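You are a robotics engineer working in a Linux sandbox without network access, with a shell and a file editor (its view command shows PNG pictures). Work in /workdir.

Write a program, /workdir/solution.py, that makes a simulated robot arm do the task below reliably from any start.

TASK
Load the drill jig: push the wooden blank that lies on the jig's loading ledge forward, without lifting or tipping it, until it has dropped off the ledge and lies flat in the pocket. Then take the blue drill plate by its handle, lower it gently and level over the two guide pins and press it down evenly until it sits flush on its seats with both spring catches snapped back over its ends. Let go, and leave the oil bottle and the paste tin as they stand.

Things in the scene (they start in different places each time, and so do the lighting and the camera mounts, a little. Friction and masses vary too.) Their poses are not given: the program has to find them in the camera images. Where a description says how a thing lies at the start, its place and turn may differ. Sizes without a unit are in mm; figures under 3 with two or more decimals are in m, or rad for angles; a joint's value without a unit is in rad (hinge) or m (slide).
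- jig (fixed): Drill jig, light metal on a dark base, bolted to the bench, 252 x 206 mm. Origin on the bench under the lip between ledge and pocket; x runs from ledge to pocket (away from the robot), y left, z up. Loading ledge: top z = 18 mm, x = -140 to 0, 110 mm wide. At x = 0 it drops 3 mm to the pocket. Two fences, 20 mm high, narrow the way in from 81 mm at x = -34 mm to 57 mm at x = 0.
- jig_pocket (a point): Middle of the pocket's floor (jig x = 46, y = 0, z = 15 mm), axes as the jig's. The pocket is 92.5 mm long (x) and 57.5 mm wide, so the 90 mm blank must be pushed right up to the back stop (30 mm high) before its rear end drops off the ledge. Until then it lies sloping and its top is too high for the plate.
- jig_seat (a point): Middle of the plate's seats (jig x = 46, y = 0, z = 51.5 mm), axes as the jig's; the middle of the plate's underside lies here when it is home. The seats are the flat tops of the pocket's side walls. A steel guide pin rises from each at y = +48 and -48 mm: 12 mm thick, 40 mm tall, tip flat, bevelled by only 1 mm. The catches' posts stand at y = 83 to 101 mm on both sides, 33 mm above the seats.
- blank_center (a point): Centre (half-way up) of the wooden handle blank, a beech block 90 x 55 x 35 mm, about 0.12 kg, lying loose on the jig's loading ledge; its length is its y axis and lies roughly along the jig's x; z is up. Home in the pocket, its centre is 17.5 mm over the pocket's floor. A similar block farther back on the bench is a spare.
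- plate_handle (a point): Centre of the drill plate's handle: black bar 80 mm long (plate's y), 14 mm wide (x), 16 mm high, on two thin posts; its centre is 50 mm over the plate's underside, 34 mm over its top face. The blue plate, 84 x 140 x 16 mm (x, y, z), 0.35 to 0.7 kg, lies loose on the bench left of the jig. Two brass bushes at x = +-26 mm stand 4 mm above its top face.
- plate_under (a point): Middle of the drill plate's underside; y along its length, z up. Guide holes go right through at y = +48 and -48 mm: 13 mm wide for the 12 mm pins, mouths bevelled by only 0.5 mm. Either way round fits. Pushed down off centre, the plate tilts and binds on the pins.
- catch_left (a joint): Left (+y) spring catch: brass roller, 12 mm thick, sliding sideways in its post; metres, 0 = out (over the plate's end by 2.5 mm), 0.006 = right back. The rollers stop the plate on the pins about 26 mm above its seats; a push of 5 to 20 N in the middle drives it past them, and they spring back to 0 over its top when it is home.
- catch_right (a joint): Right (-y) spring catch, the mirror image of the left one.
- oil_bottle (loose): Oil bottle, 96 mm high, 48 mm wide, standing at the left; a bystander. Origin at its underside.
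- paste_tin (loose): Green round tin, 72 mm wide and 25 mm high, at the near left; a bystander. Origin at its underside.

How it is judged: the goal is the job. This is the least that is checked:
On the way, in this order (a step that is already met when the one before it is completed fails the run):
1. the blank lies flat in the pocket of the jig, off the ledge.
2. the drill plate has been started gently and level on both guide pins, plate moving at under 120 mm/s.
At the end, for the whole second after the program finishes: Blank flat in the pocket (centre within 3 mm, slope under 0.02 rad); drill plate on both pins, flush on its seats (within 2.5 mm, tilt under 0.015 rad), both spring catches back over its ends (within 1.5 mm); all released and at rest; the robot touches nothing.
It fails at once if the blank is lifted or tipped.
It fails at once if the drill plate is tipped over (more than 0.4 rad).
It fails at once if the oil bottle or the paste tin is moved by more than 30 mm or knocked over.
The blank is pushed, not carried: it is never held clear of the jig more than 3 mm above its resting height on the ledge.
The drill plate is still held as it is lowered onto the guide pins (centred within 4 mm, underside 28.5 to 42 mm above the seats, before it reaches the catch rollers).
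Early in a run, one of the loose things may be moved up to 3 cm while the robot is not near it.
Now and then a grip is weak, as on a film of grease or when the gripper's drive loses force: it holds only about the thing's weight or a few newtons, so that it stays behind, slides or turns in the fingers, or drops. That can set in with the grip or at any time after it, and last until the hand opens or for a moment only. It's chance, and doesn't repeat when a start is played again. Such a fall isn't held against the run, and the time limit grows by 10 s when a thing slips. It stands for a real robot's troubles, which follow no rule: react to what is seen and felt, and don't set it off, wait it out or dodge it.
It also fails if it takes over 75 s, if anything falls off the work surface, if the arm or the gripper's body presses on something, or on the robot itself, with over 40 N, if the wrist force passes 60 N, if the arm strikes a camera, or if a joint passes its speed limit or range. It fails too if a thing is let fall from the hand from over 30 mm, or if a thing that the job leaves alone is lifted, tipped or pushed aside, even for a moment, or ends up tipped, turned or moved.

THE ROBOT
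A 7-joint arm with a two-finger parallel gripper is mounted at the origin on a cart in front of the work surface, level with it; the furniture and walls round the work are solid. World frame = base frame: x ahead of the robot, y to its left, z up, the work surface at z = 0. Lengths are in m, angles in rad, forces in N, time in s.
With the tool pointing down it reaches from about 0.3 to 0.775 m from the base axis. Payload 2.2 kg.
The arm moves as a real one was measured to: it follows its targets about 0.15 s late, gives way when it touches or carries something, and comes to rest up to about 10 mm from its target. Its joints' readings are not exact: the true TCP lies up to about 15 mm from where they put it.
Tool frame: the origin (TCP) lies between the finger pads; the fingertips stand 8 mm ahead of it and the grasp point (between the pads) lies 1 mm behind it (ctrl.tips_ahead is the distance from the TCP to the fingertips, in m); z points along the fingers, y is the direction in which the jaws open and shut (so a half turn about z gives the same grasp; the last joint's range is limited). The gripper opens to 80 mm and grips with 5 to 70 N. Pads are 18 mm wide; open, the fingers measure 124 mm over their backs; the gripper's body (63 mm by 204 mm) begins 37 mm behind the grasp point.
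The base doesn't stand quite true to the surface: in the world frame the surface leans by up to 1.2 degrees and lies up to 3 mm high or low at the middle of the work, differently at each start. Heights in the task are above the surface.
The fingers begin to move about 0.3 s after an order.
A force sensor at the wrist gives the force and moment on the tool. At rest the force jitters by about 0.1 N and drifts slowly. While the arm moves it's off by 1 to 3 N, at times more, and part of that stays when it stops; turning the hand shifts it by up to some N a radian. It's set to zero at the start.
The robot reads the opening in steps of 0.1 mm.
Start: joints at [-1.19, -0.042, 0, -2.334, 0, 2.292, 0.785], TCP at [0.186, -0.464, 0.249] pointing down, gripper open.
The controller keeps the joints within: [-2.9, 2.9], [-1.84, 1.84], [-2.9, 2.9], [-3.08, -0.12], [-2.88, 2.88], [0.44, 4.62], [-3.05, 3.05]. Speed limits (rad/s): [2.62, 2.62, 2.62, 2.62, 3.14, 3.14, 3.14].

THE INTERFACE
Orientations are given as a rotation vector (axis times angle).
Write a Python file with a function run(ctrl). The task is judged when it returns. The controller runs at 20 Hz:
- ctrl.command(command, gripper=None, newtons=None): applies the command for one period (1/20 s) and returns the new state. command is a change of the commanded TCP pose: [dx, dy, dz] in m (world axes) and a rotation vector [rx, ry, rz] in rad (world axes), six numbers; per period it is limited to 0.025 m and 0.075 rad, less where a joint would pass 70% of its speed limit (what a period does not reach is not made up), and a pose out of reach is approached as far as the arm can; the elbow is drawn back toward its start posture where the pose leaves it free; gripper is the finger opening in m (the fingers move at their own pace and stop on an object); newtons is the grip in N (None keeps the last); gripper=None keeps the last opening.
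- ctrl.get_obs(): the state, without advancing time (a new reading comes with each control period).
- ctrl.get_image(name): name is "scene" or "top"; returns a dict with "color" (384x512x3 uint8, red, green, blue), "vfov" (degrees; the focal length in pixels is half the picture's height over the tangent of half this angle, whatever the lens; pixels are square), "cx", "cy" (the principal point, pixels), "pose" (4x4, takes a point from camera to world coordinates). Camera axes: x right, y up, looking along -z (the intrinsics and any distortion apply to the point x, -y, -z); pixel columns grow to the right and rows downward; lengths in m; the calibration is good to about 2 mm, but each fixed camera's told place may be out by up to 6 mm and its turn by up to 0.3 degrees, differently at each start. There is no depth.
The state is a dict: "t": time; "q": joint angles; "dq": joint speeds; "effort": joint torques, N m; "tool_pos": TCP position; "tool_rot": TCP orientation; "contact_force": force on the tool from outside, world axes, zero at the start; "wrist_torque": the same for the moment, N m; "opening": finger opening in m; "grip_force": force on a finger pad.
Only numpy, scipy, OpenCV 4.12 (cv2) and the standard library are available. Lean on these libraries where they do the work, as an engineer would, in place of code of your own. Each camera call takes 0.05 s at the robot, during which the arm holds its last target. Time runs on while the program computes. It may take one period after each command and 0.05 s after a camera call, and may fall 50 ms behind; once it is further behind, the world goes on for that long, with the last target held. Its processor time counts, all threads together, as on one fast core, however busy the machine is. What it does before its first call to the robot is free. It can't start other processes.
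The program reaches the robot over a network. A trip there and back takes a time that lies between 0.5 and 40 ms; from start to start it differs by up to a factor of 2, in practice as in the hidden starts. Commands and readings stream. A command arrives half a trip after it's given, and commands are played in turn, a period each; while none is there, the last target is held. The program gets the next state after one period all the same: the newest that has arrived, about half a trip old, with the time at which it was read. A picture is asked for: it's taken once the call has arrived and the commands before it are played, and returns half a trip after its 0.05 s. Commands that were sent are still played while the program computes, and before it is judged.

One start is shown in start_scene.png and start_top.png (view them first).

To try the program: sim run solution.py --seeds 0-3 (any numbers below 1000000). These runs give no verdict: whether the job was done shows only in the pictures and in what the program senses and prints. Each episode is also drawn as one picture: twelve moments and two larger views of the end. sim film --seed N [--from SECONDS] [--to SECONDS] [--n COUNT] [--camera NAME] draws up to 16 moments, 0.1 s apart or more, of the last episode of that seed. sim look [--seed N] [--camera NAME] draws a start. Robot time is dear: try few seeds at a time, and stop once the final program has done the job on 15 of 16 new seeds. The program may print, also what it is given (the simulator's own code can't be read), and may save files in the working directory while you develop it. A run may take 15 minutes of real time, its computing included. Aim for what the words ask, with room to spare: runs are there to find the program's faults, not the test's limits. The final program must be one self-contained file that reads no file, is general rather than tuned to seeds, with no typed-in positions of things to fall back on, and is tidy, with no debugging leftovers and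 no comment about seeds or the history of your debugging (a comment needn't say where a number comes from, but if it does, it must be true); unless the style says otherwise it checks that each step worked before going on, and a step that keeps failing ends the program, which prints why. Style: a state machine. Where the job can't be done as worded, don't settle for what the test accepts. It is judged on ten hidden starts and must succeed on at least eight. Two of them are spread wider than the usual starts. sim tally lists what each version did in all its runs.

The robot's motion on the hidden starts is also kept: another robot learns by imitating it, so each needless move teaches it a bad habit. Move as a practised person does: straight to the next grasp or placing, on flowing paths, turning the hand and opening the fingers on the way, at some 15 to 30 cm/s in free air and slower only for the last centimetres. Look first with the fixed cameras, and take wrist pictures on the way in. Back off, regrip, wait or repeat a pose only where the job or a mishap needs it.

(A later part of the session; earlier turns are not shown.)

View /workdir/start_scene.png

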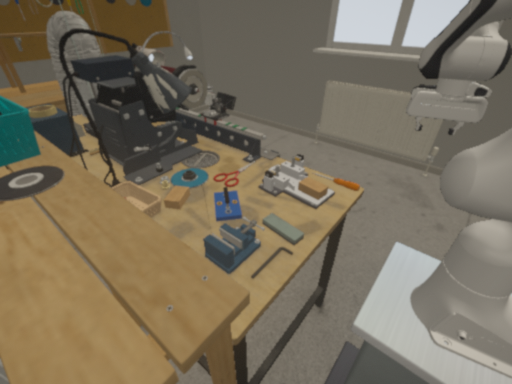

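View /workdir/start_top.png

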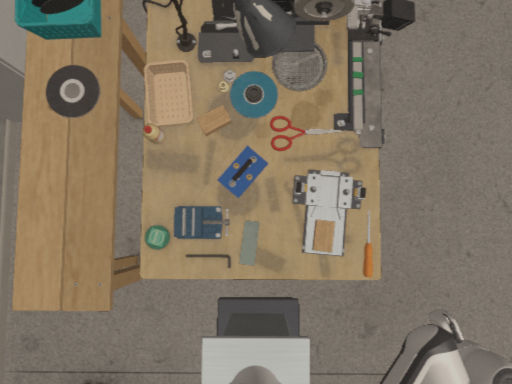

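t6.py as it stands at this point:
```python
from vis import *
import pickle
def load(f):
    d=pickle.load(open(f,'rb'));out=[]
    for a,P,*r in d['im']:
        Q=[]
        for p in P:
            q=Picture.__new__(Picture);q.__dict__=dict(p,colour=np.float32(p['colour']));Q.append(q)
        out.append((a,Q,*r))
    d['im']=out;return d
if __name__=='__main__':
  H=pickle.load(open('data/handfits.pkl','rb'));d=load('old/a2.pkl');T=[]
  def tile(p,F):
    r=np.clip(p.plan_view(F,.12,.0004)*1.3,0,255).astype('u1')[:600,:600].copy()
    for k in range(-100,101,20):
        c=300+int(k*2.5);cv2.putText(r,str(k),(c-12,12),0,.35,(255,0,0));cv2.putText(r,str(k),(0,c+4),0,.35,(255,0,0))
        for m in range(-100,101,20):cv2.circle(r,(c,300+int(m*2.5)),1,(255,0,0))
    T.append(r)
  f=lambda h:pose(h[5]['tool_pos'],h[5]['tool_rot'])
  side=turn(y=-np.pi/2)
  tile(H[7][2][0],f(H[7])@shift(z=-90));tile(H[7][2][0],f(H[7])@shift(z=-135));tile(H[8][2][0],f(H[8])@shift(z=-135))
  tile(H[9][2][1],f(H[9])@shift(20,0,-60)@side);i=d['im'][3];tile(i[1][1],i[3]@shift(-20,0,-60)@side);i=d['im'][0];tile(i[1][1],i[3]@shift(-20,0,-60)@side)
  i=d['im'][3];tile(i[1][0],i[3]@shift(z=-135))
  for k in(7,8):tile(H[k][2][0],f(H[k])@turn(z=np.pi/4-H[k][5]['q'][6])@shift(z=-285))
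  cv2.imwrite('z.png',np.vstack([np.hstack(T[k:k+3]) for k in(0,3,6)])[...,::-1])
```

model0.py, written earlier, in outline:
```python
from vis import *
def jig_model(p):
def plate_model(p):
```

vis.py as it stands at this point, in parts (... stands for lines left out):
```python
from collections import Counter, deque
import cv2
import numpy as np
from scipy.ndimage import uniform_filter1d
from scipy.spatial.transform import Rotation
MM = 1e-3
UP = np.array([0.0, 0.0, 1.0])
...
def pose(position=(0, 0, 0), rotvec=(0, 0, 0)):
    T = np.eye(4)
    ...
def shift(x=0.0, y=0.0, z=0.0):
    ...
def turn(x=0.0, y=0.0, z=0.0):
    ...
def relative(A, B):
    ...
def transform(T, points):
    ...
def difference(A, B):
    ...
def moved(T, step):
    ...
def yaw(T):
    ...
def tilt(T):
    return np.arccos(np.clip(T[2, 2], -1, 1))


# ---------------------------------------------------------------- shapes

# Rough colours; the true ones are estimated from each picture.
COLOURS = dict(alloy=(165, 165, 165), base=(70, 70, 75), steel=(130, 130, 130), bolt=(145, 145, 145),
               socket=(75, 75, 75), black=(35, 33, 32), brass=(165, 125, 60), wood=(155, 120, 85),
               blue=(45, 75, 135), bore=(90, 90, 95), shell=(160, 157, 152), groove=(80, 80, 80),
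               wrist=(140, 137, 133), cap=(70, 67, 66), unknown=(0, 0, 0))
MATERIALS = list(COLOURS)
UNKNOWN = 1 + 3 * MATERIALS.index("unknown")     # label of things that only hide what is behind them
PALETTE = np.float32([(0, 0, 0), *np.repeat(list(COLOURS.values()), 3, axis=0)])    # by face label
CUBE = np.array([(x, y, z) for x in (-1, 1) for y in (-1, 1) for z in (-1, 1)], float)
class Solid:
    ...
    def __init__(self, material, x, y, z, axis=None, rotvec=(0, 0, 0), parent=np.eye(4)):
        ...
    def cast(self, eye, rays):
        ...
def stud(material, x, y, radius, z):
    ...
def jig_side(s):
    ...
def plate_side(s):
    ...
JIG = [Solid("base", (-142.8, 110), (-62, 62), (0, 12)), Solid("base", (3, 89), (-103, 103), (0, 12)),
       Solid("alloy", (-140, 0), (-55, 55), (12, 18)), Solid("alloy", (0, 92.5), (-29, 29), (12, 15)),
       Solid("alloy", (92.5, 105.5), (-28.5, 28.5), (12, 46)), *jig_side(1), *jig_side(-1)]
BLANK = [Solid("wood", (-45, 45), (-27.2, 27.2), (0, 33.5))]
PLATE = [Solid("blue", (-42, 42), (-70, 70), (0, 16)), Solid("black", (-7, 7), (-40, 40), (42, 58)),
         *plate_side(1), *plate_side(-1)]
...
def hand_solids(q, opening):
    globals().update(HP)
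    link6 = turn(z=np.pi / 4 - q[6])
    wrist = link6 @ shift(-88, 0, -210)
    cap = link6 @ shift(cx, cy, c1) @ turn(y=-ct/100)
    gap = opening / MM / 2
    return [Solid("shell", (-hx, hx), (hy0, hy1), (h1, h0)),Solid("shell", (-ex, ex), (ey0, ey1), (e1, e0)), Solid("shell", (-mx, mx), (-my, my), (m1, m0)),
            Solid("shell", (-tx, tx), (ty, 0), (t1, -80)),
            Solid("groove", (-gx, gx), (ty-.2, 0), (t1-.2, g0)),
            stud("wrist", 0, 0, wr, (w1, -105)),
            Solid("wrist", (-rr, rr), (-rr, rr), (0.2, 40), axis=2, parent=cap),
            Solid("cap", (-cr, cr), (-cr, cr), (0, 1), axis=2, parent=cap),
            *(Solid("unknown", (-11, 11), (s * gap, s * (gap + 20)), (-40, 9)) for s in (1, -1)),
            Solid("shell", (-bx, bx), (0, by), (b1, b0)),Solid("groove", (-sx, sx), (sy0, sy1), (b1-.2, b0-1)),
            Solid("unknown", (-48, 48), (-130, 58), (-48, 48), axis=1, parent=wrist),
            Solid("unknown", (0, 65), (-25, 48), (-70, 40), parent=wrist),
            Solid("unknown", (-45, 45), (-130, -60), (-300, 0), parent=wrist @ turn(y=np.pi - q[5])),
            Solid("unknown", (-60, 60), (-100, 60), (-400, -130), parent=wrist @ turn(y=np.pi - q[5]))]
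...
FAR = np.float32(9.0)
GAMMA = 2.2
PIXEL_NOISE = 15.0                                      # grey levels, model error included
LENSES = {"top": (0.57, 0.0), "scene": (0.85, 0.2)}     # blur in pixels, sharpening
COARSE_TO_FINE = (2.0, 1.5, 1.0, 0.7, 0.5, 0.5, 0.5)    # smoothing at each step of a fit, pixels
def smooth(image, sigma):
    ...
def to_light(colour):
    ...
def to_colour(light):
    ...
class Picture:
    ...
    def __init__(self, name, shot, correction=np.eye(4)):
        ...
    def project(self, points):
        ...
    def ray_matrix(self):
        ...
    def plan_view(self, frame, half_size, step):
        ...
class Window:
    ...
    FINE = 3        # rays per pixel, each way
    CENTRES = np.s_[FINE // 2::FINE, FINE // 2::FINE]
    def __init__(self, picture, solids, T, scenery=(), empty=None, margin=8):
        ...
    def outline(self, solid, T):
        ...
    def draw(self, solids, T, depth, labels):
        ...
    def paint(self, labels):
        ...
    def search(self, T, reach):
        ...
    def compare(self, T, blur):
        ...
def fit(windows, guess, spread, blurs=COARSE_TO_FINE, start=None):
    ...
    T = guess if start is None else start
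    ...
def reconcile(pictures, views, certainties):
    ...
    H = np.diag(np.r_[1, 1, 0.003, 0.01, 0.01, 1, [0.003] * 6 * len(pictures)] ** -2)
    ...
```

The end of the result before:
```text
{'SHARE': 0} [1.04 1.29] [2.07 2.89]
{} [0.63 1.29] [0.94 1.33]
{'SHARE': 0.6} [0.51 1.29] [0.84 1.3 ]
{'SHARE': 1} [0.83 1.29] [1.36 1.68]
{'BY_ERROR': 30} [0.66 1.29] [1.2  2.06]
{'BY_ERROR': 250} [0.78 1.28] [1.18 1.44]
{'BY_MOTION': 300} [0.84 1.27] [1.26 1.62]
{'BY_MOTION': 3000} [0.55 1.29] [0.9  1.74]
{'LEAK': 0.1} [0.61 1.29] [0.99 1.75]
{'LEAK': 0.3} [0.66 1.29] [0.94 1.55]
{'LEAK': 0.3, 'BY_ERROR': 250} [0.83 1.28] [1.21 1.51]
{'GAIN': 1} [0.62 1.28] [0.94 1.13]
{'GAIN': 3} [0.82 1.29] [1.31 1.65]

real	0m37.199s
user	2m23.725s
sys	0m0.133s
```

```bash
cd /workdir; export OMP_NUM_THREADS=1 OPENBLAS_NUM_THREADS=1; time python3 tune.py "[dict(SHARE=s,BY_MOTION=m,BY_ERROR=e,GAIN=g) for s in(.55,.7) for m,e in((1500,100),(2500,200),(4000,400),(4000,150)) for g in(1.2,2)]"
```

```bash
cd /workdir; export OMP_NUM_THREADS=1 OPENBLAS_NUM_THREADS=1; cat > t7.py <<'E'
from t6 import *
from model0 import show
np.set_printoptions(precision=1,suppress=True,linewidth=220)
W=[]
for s in range(4):
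    d=load(f'old/c{s}.pkl');J=d['jig'];E=d['im'][0][1];G=d['im'][-1][6]
    for k,(n,P,o,T,B,Pl,ih) in enumerate(d['im']):
        if n not in('align_plate','release'):continue
        g=T@G if n!='release' else J@shift(46,0,51.5)
        ws=[Window(p,PLATE,g,[(JIG,J),(BLANK,J@shift(47.5,0,15)),(hand_solids(o['q'],o['opening']),T)],e) for p,e in zip(P,E)]
        R=fit(ws,g,[.005]*3+[.02]*3);H=sum(w.compare(R,.5)[0] for w in ws)
        print(s,n,difference(R,g)*1e3,np.sqrt(np.diag(np.linalg.inv(H)))*1e3)
        if k==5 or (s==3 and n=='release'):W+=ws
show(W)
E
python3 t7.py
```

View /workdir/z.png

```text
{'SHARE': 0.55, 'BY_MOTION': 1500, 'BY_ERROR': 100, 'GAIN': 1.2} [0.62 1.3 ] [1.02 2.01]
{'SHARE': 0.55, 'BY_MOTION': 1500, 'BY_ERROR': 100, 'GAIN': 2} [0.49 1.29] [0.8  1.47]
{'SHARE': 0.55, 'BY_MOTION': 2500, 'BY_ERROR': 200, 'GAIN': 1.2} [0.63 1.3 ] [0.98 2.  ]
{'SHARE': 0.55, 'BY_MOTION': 2500, 'BY_ERROR': 200, 'GAIN': 2} [0.52 1.29] [0.85 1.46]
{'SHARE': 0.55, 'BY_MOTION': 4000, 'BY_ERROR': 400, 'GAIN': 1.2} [0.65 1.3 ] [1.06 1.99]
{'SHARE': 0.55, 'BY_MOTION': 4000, 'BY_ERROR': 400, 'GAIN': 2} [0.56 1.29] [0.87 1.47]
{'SHARE': 0.55, 'BY_MOTION': 4000, 'BY_ERROR': 150, 'GAIN': 1.2} [0.62 1.3 ] [1.1  2.02]
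{'SHARE': 0.55, 'BY_MOTION': 4000, 'BY_ERROR': 150, 'GAIN': 2} [0.51 1.29] [0.87 1.47]
{'SHARE': 0.7, 'BY_MOTION': 1500, 'BY_ERROR': 100, 'GAIN': 1.2} [0.58 1.29] [0.91 1.24]
{'SHARE': 0.7, 'BY_MOTION': 1500, 'BY_ERROR': 100, 'GAIN': 2} [0.55 1.29] [0.87 1.38]
{'SHARE': 0.7, 'BY_MOTION': 2500, 'BY_ERROR': 200, 'GAIN': 1.2} [0.59 1.29] [0.89 1.17]
{'SHARE': 0.7, 'BY_MOTION': 2500, 'BY_ERROR': 200, 'GAIN': 2} [0.6  1.29] [0.95 1.49]
{'SHARE': 0.7, 'BY_MOTION': 4000, 'BY_ERROR': 400, 'GAIN': 1.2} [0.62 1.29] [0.98 1.16]
{'SHARE': 0.7, 'BY_MOTION': 4000, 'BY_ERROR': 400, 'GAIN': 2} [0.61 1.29] [0.97 1.29]
{'SHARE': 0.7, 'BY_MOTION': 4000, 'BY_ERROR': 150, 'GAIN': 1.2} [0.55 1.3 ] [0.91 1.2 ]
{'SHARE': 0.7, 'BY_MOTION': 4000, 'BY_ERROR': 150, 'GAIN': 2} [0.55 1.29] [0.95 1.23]

real	0m46.405s
user	2m57.592s
sys	0m0.239s
```

```text
0 align_plate [ 0.2 -0.6 -0.3 -4.7  2.7 -6.7] [0.2 0.3 0.3 3.5 4.7 4.5]
0 align_plate [ 0.8 -0.8 -0.5  0.8 -1.4  4.8] [0.3 0.3 0.3 3.4 4.6 4.4]
0 release [  0.6  -0.7   0.   -8.1  15.  -13.8] [0.3 0.4 0.4 3.5 6.9 4.6]
1 align_plate [ 0.6 -0.8 -1.1 -0.6  7.4  4.1] [0.2 0.2 0.2 2.1 3.  2.6]
1 align_plate [ 0.8 -0.5  0.2 -3.3 -8.2 -1.3] [0.2 0.2 0.2 2.  3.1 2.5]
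1 align_plate [-1.3  0.9 -1.5  3.6  5.8  5.1] [0.2 0.2 0.2 2.  3.1 2.4]
1 align_plate [ 0.7 -0.4  0.2 -2.5 -6.5  0.3] [0.2 0.2 0.2 2.  3.  2.5]
1 align_plate [ 1.5 -0.7 -1.  -0.2 -9.6  7.3] [0.2 0.2 0.2 2.  3.1 2.5]
1 align_plate [ 0.8 -0.4  0.1  0.2 -3.8  0.7] [0.2 0.2 0.2 2.  3.1 2.6]
1 align_plate [-0.1  0.  -0.   0.1  0.4 -1.3] [0.2 0.2 0.2 2.  3.1 2.6]
1 align_plate [ 1.  -0.6 -0.1 -1.5 -6.9  1.8] [0.2 0.2 0.2 2.  3.1 2.5]
2 align_plate [ 0.6  1.1  0.4  9.4 -8.3  1.6] [0.2 0.2 0.2 2.7 3.5 3. ]
2 align_plate [-0.   0.2  0.3 -0.7 -9.4  3.5] [0.2 0.2 0.2 2.8 3.7 3.2]
2 align_plate [-0.3  0.5  0.1 -0.  -5.9 -3.4] [0.2 0.2 0.2 2.7 3.7 3.1]
2 align_plate [  1.2  -0.2  -0.2   2.8 -12.4   3.5] [0.2 0.2 0.2 2.7 3.7 3.1]
2 align_plate [-0.2  0.4 -0.4  5.2  3.2 -0.7] [0.2 0.2 0.2 2.7 3.7 3.2]
2 align_plate [ 0.2 -0.1  0.1  0.6 -1.9  3.2] [0.2 0.2 0.2 2.8 3.8 3.3]
2 release [  2.2  -1.1  -0.4  -4.9 -11.5   7.8] [0.3 0.3 0.3 2.9 3.8 3.1]
3 align_plate [ 0.9 -1.4 -1.9  1.6  0.5  7.6] [0.2 0.3 0.3 2.8 3.7 3.2]
3 align_plate [ 0.8 -0.6 -0.4 -0.5 -5.2  7.5] [0.2 0.2 0.2 2.7 3.5 3.2]
3 align_plate [ 0.9 -0.9 -0.5 -0.1 -7.   7.4] [0.2 0.2 0.2 2.7 3.5 3.3]
3 align_plate [ 0.9 -0.8 -0.6  0.5 -0.3  5.8] [0.2 0.2 0.2 2.7 3.5 3.2]
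3 align_plate [-0.3  0.2 -0.3 -2.7  2.7  0. ] [0.2 0.2 0.2 2.9 3.5 3.3]
3 align_plate [ 0.2 -0.4 -0.1 -0.4  1.9 -2.3] [0.2 0.2 0.2 2.8 3.5 3.2]
3 release [  2.5  -3.1  -1.2 -11.6 -16.1  -6.2] [0.2 0.3 0.3 3.1 4.  3. ]
```

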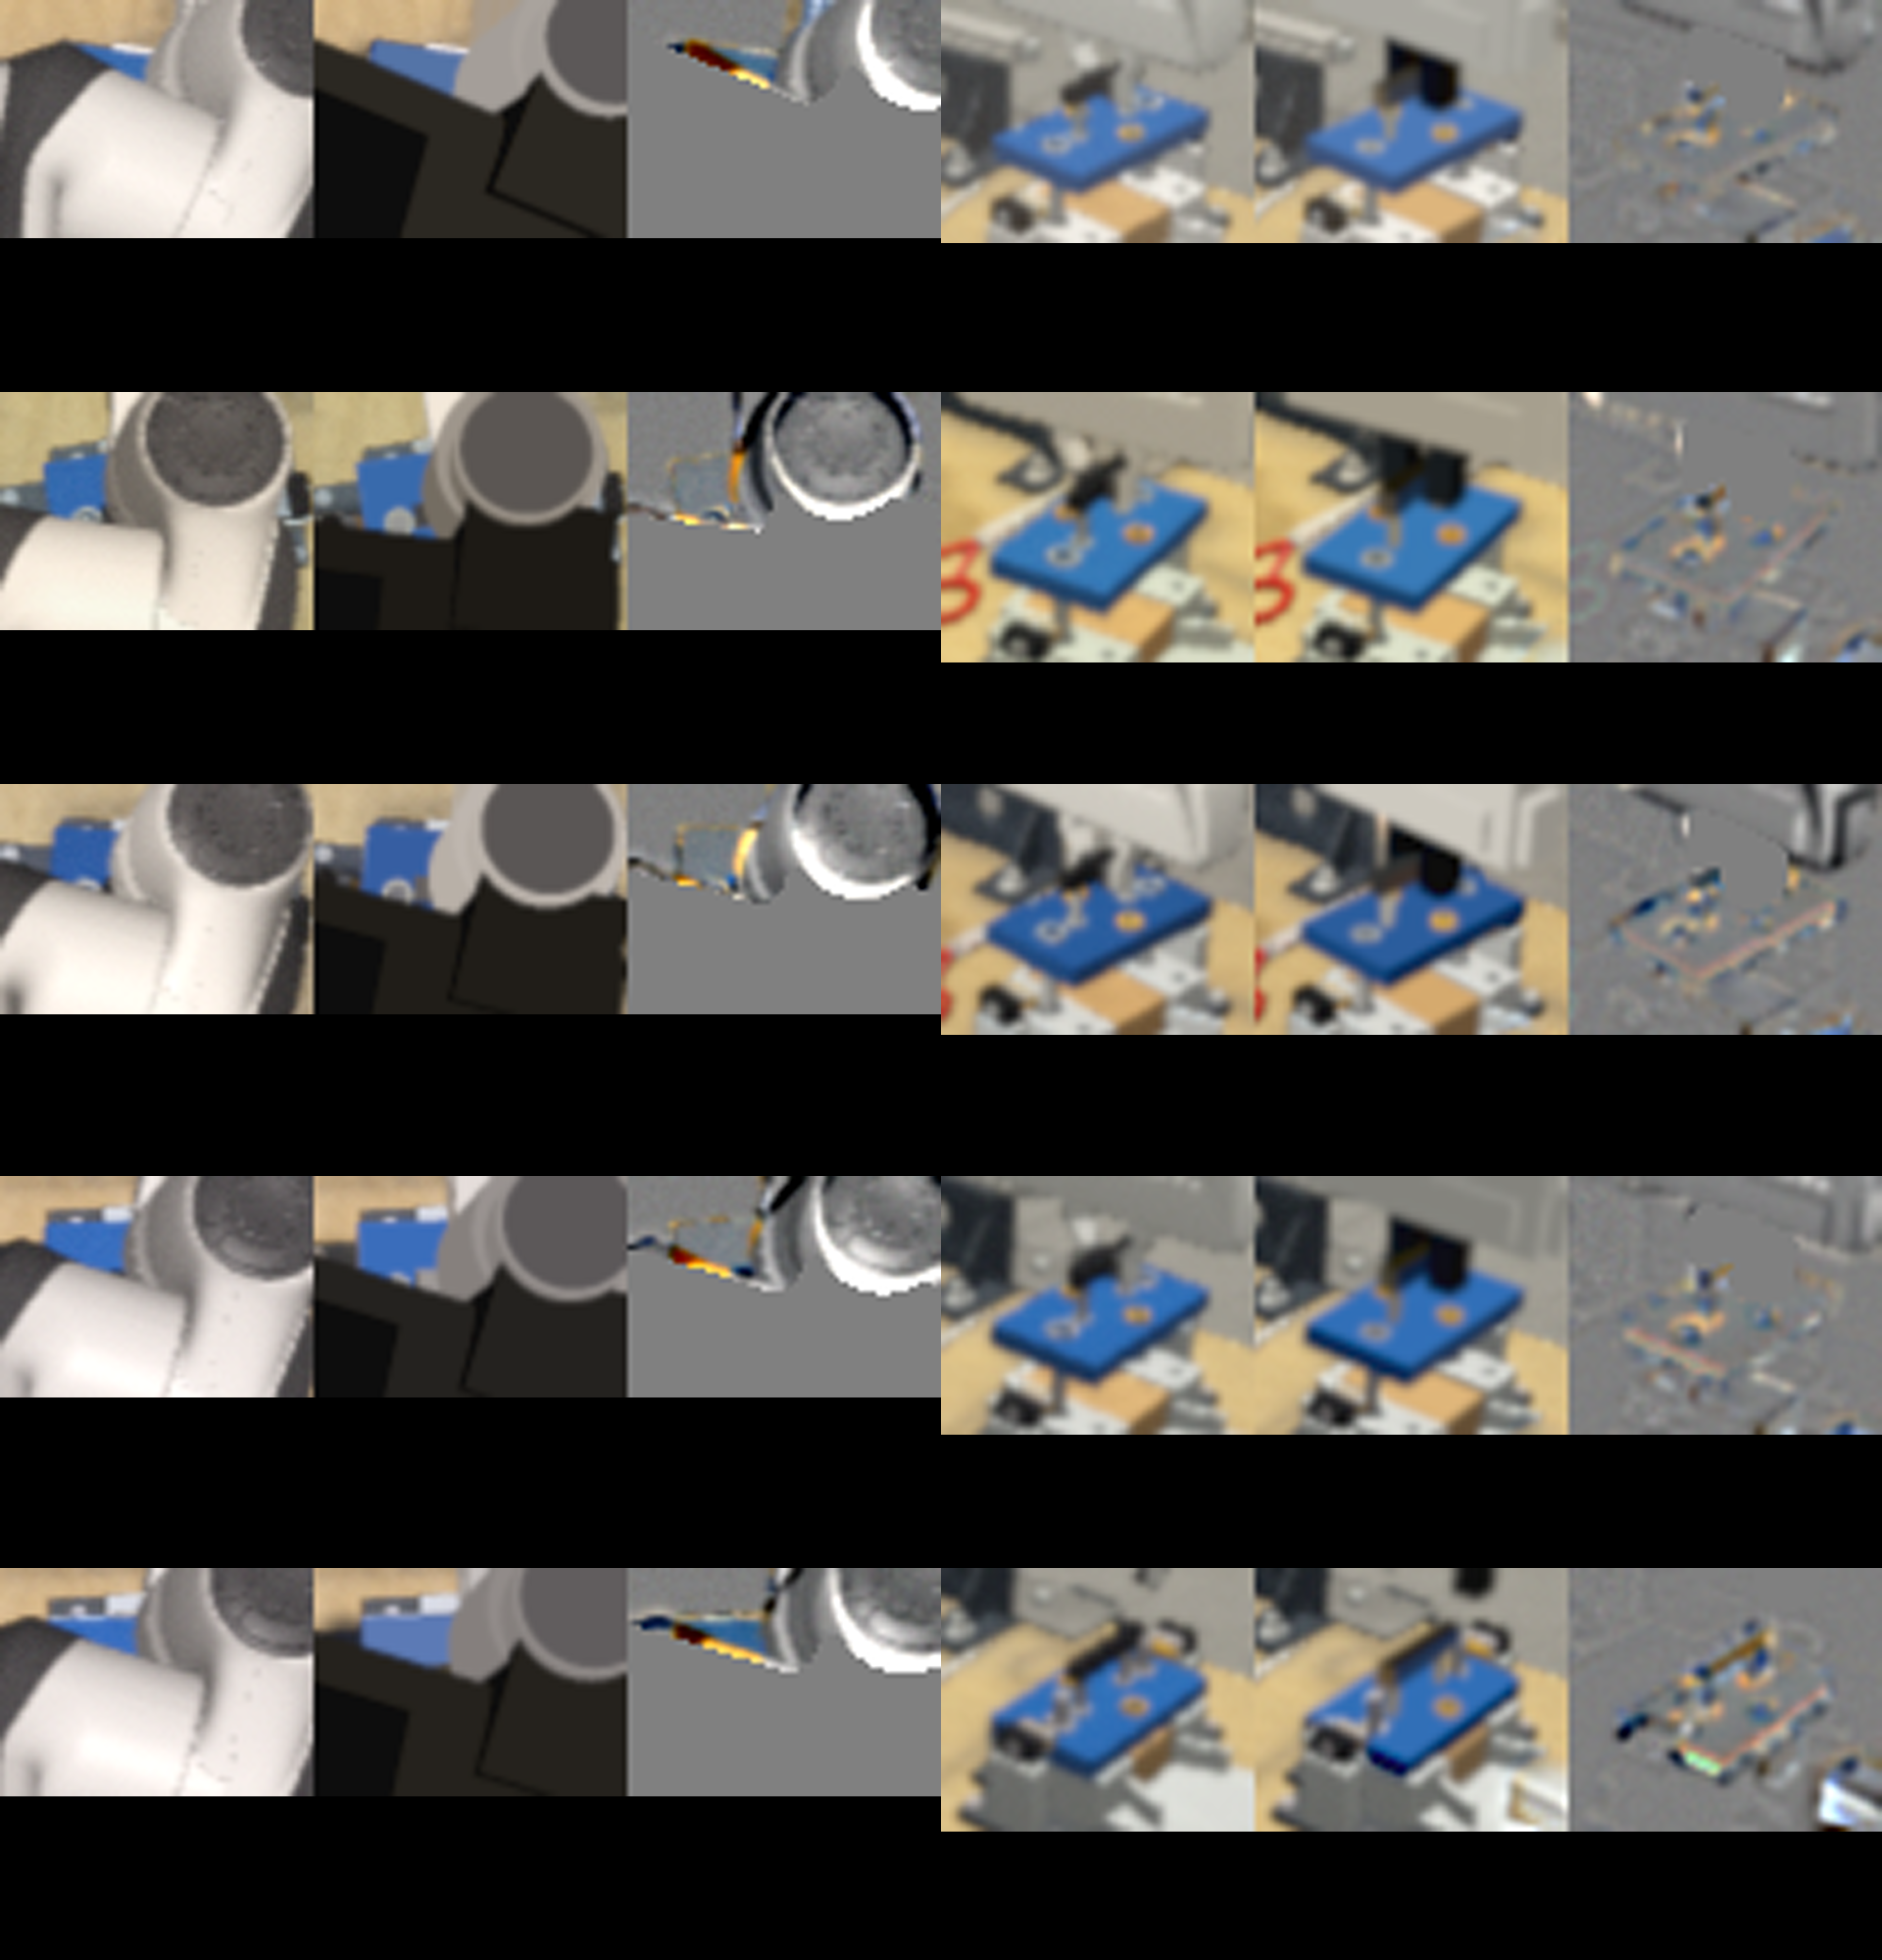

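```bash
cd /workdir; export OMP_NUM_THREADS=1 OPENBLAS_NUM_THREADS=1; python3 - <<'E'
s=open('vis.py').read()
a=s.index('            *(Solid("unknown", (-11, 11)');b=s.index("#END")
s=s[:a]+'''            Solid("shell", (-bx, bx), (0, by), (b1, b0)),Solid("groove", (-sx, sx), (sy0, sy1), (b1-.2, b0-1)), *limb_solids(q, opening)]
#END


def limb_solids(q, opening):
    """Generous covers for the fingers, the wrist joint and the forearm, in the tool frame."""
    wrist = turn(z=np.pi / 4 - q[6]) @ shift(-88, 0, -210)
    forearm = wrist @ turn(y=np.pi - q[5])
    gap = opening / MM / 2
    return [*(Solid("unknown", (-11, 11), (s * gap, s * (gap + 20)), (-40, 10)) for s in (1, -1)),
            Solid("unknown", (-52, 52), (-132, 60), (-52, 52), axis=1, parent=wrist),
            Solid("unknown", (-58, 58), (-115, -65), (-58, 58), axis=1, parent=wrist),
            Solid("unknown", (0, 62), (-25, 48), (-70, 40), parent=wrist),
            Solid("unknown", (-48, 48), (-132, -60), (-300, 0), parent=forearm),
            Solid("unknown", (-60, 60), (-100, 60), (-400, -130), parent=forearm)]


def arm_cover(q, opening):
    """Everything of the arm that can hide the work."""
    return [Solid("unknown", (-30, 30), (-106, 106), (-120, -35)), Solid("unknown", (-40, 40), (0, 92), (-142, -110)),
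            stud("unknown", 0, 0, 48, (-290, -100)), *limb_solids(q, opening)]
'''+s[b+5:]
s=s.replace("    wrist = link6 @ shift(-88, 0, -210)\n","").replace("    gap = opening / MM / 2\n    return [Solid(\"shell\"","    return [Solid(\"shell\"")
s=s.replace("bore=(90, 90, 95),","bore=(90, 90, 95), ring=(145, 145, 145), post=(130, 130, 130),")
open('vis.py','w').write(s)
E
cat > calp.py <<'E'
from t6 import *
from model0 import show
import multiprocessing as mp,vis
cv2.setNumThreads(1)
np.set_printoptions(precision=1,suppress=True,linewidth=220)
PP=dict(X=42,Y=70,Z=16,Z0=0,hx=7,hy=40,h0=42,h1=58,ur=8,ui=4,uz=20,rr=9,ri=6.5,rz=16.5,qy=30,qr=4,b0=5.7,b1=8.5,s0=0,s1=2,gm=22)
def model(p):
    globals().update(p)
    S=[Solid('blue',(-X,X),(-Y,Y),(Z0,Z)),Solid('black',(-hx,hx),(-hy,hy),(h0,h1))]
    for s in(1,-1): S+=[stud('brass',s*26,0,ur,(15,uz)),stud('socket',s*26,0,ui,(16,uz+.1)),stud('ring',0,s*48,rr,(15,max(rz,Z+.1))),stud('bore',0,s*48,ri,(15,max(rz,Z+.1)+.1)),stud('post',0,s*qy,qr,(15,44))]
    return S
C=[]
for s in range(4):
    d=load(f'old/c{s}.pkl');J=d['jig'];E=d['im'][0][1];G=d['im'][-1][6]
    for k,(n,P,o,T,B,Pl,ih) in enumerate(d['im']):
        sc=[(JIG,J),(BLANK,J@shift(47.5,0,15)),(arm_cover(o['q'],o['opening']),T)]
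        if n=='align_plate' and k<9:C.append(([Window(p,PLATE,T@G,sc,e) for p,e in zip(P,E)],T@G,s))
        if k==0:
            g=d['im'][3][5];C+=[([Window(p,PLATE,g,sc)],g,s) for p in P]
C=[(w,fit(w,g,[.005]*3+[.01]*3),g,s) for w,g,s in C]
K=list(PP);g0=np.array(list(PP.values()),float);n=len(K);U=np.r_[[1e-3]*3,[.01]*3]
def res(i,v):
    p=dict(zip(K,map(float,v)));S=model(p);R=[];vis.GAMMA=p['gm']/10
    for w in C[i][0]:
        if not hasattr(w,'e0'):w.e0=w.empty**(1/2.2)
        w.empty=w.e0**vis.GAMMA;w.light=to_light(w.seen)
        c=int(w.picture.focal<300);w.picture.blur=p[f'b{c}']/10;w.picture.sharpening=p[f's{c}']/10
        d,l=w.depth.copy(),w.labels.copy();w.draw(S,moved(C[i][1],v[n:]*U),d,l);w.drawn,k=w.paint(l)
        if not hasattr(w,'m'):w.m=k&(cv2.dilate(np.uint8(d<w.depth),np.ones((13,13)))[w.CENTRES]>0)
        w.error=(w.seen-w.drawn)*w.m[...,None];R.append(w.error[w.m].ravel())
    return np.concatenate(R)
def job(a):
    i,v=a;r=res(i,v);Jm=np.array([(res(i,v+e)-res(i,v-e)) for e in .5*np.eye(len(v))],float);w=1/(1+(r/10)**2)/15**2
    return (Jm*w)@Jm.T,-(Jm*w)@r,np.abs(r).mean()
g=g0.copy();N=len(C);XX=np.zeros((N,6));sd=np.full(n,3.);sd[K.index('Z0')]=.01
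for i in range(N):res(i,np.r_[g,XX[i]])
with mp.Pool(4) as P:
  for it in range(14):
    H=np.zeros((n+6*N,)*2);b=np.zeros(len(H));o=P.map(job,[(i,np.r_[g,XX[i]]) for i in range(N)])
    H+=np.diag(np.r_[sd**-2,[.1]*6*N]);b[:n]+=(g0-g)/sd**2
    for i,(h,bb,_) in enumerate(o):ix=np.r_[:n,n+6*i:n+6*i+6];H[np.ix_(ix,ix)]+=h;b[ix]+=bb
    s=np.linalg.solve(H,b)*1.4;g+=s[:n];XX+=s[n:].reshape(N,6);print(round(np.mean([k[2] for k in o]),2),end=' ')
print({k:round(float(v),1) for k,v in zip(K,g)})
for i in range(N):res(i,np.r_[g,XX[i]]);print(C[i][3],len(C[i][0]),difference(moved(C[i][1],XX[i]*U),C[i][2])*1e3)
show(sum([C[i][0] for i in(0,1,3,8,15)],[]))
E
python3 calp.py; mkdir -p looks; time (for s in $(seq 100 159); do sim look --seed $s --camera top >/dev/null; mv pics/look_$s*.png looks/$s.png; done); ls looks | wc -l
```

View /workdir/z.png

```text
8.04 7.16 6.69 6.43 6.24 6.04 5.76 5.48 5.24 5.16 5.04 4.98 4.91 4.87 {'X': 41.6, 'Y': 69.6, 'Z': 14.4, 'Z0': 0.0, 'hx': 4.9, 'hy': 38.8, 'h0': 42.3, 'h1': 64.3, 'ur': 9.1, 'ui': 4.6, 'uz': 19.2, 'rr': 12.1, 'ri': 7.0, 'rz': 18.5, 'qy': 26.9, 'qr': 5.1, 'b0': 5.7, 'b1': 7.9, 's0': -0.5, 's1': -0.2, 'gm': 12.2}
0 1 [-4.  16.2  6.7 12.4  6.6  3.9]
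0 1 [  4.   15.2  -3.3 -21.4 -27.2 -16.3]
0 2 [ 0.1  0.2  0.6 -4.9 -3.5 -8.1]
0 2 [  0.2   0.4   1.    0.1 -13.7   4.1]
1 1 [  3.5  -1.5 -30.2 -38.9  97.8 -35.3]
1 1 [-13.5   3.7  -9.  -27.6  11.9 -24.6]
1 2 [ 1.8 -1.4 -1.6  9.8 -0.9 16.7]
1 2 [ 0.7 -0.3  1.   1.5 -8.7  1.9]
1 2 [-1.7  1.3 -0.5  7.7 -0.6 12.3]
1 2 [  1.5  -1.    0.2   6.9 -17.6  14.2]
1 2 [  2.1  -1.3  -0.9   6.5 -16.4  14.1]
2 1 [-15.2 -10.2  -3.3 -44.2 164.3   2.2]
2 1 [-29.    3.   15.9  15.9  33.9  20.2]
2 2 [ 0.4  0.9  1.2  8.  -3.1 -0.7]
2 2 [  0.1   0.1   1.1  -0.3 -19.7   7. ]
2 2 [ -0.5   0.9   1.4   1.6 -16.4  -3.2]
2 2 [  0.9  -0.    0.9  -1.7 -19.1   1.7]
2 2 [ -0.9   1.1   1.6  -6.3 -10.9  -9.3]
3 1 [  9.7  -0.1 -22.2  -4.5  21.6 -21.5]
3 1 [-13.1   4.4  -6.  -20.9   2.3 -16.7]
3 2 [  1.   -0.8  -1.    8.9 -11.5  15.3]
3 2 [ 1.1 -0.5  0.1  6.5 -9.9 16.4]
3 2 [ 1.3 -1.2 -0.2  5.  -8.3 15.3]
3 2 [ 1.1 -0.6  0.2  5.3 -5.1 11.9]
3 2 [ 0.3  0.  -0.1  4.8 -1.2  9.8]
0
mv: cannot stat 'pics/look_100*.png': No such file or directory
mv: cannot stat 'pics/look_101*.png': No such file or directory
mv: cannot stat 'pics/look_102*.png': No such file or directory
mv: cannot stat 'pics/look_103*.png': No such file or directory
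mv: cannot stat 'pics/look_104*.png': No such file or directory
mv: cannot stat 'pics/look_105*.png': No such file or directory
mv: cannot stat 'pics/look_106*.png': No such file or directory
mv: cannot stat 'pics/look_107*.png': No such file or directory
mv: cannot stat 'pics/look_108*.png': No such file or directory
mv: cannot stat 'pics/look_109*.png': No such file or directory
mv: cannot stat 'pics/look_110*.png': No such file or directory
mv: cannot stat 'pics/look_111*.png': No such file or directory
mv: cannot stat 'pics/look_112*.png': No such file or directory
mv: cannot stat 'pics/look_113*.png': No such file or directory
mv: cannot stat 'pics/look_114*.png': No such file or directory
mv: cannot stat 'pics/look_115*.png': No such file or directory
mv: cannot stat 'pics/look_116*.png': No such file or directory
mv: cannot stat 'pics/look_117*.png': No such file or directory
mv: cannot stat 'pics/look_118*.png': No such file or directory
mv: cannot stat 'pics/look_119*.png': No such file or directory
mv: cannot stat 'pics/look_120*.png': No such file or directory
mv: cannot stat 'pics/look_121*.png': No such file or directory
mv: cannot stat 'pics/look_122*.png': No such file or directory
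mv: cannot stat 'pics/look_123*.png': No such file or directory
mv: cannot stat 'pics/look_124*.png': No such file or directory
mv: cannot stat 'pics/look_125*.png': No such file or directory
mv: cannot stat 'pics/look_126*.png': No such file or directory
mv: cannot stat 'pics/look_127*.png': No such file or directory
mv: cannot stat 'pics/look_128*.png': No such file or directory
mv: cannot stat 'pics/look_129*.png': No such file or directory
mv: cannot stat 'pics/look_130*.png': No such file or directory
mv: cannot stat 'pics/look_131*.png': No such file or directory
mv: cannot stat 'pics/look_132*.png': No such file or directory
mv: cannot stat 'pics/look_133*.png': No such file or directory
mv: cannot stat 'pics/look_134*.png': No such file or directory
mv: cannot stat 'pics/look_135*.png': No such file or directory
mv: cannot stat 'pics/look_136*.png': No such file or directory
mv: cannot stat 'pics/look_137*.png': No such file or directory
mv: cannot stat 'pics/look_138*.png': No such file or directory
mv: cannot stat 'pics/look_139*.png': No such file or directory
mv: cannot stat 'pics/look_140*.png': No such file or directory
mv: cannot stat 'pics/look_141*.png': No such file or directory
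mv: cannot stat 'pics/look_142*.png': No such file or directory
mv: cannot stat 'pics/look_143*.png': No such file or directory
mv: cannot stat 'pics/look_144*.png': No such file or directory
mv: cannot stat 'pics/look_145*.png': No such file or directory
mv: cannot stat 'pics/look_146*.png': No such file or directory
mv: cannot stat 'pics/look_147*.png': No such file or directory
mv: cannot stat 'pics/look_148*.png': No such file or directory
mv: cannot stat 'pics/look_149*.png': No such file or directory
mv: cannot stat 'pics/look_150*.png': No such file or directory
mv: cannot stat 'pics/look_151*.png': No such file or directory
mv: cannot stat 'pics/look_152*.png': No such file or directory
mv: cannot stat 'pics/look_153*.png': No such file or directory
mv: cannot stat 'pics/look_154*.png': No such file or directory
mv: cannot stat 'pics/look_155*.png': No such file or directory
mv: cannot stat 'pics/look_156*.png': No such file or directory
mv: cannot stat 'pics/look_157*.png': No such file or directory
mv: cannot stat 'pics/look_158*.png': No such file or directory
mv: cannot stat 'pics/look_159*.png': No such file or directory

real	2m8.515s
user	0m1.862s
sys	0m0.575s
```

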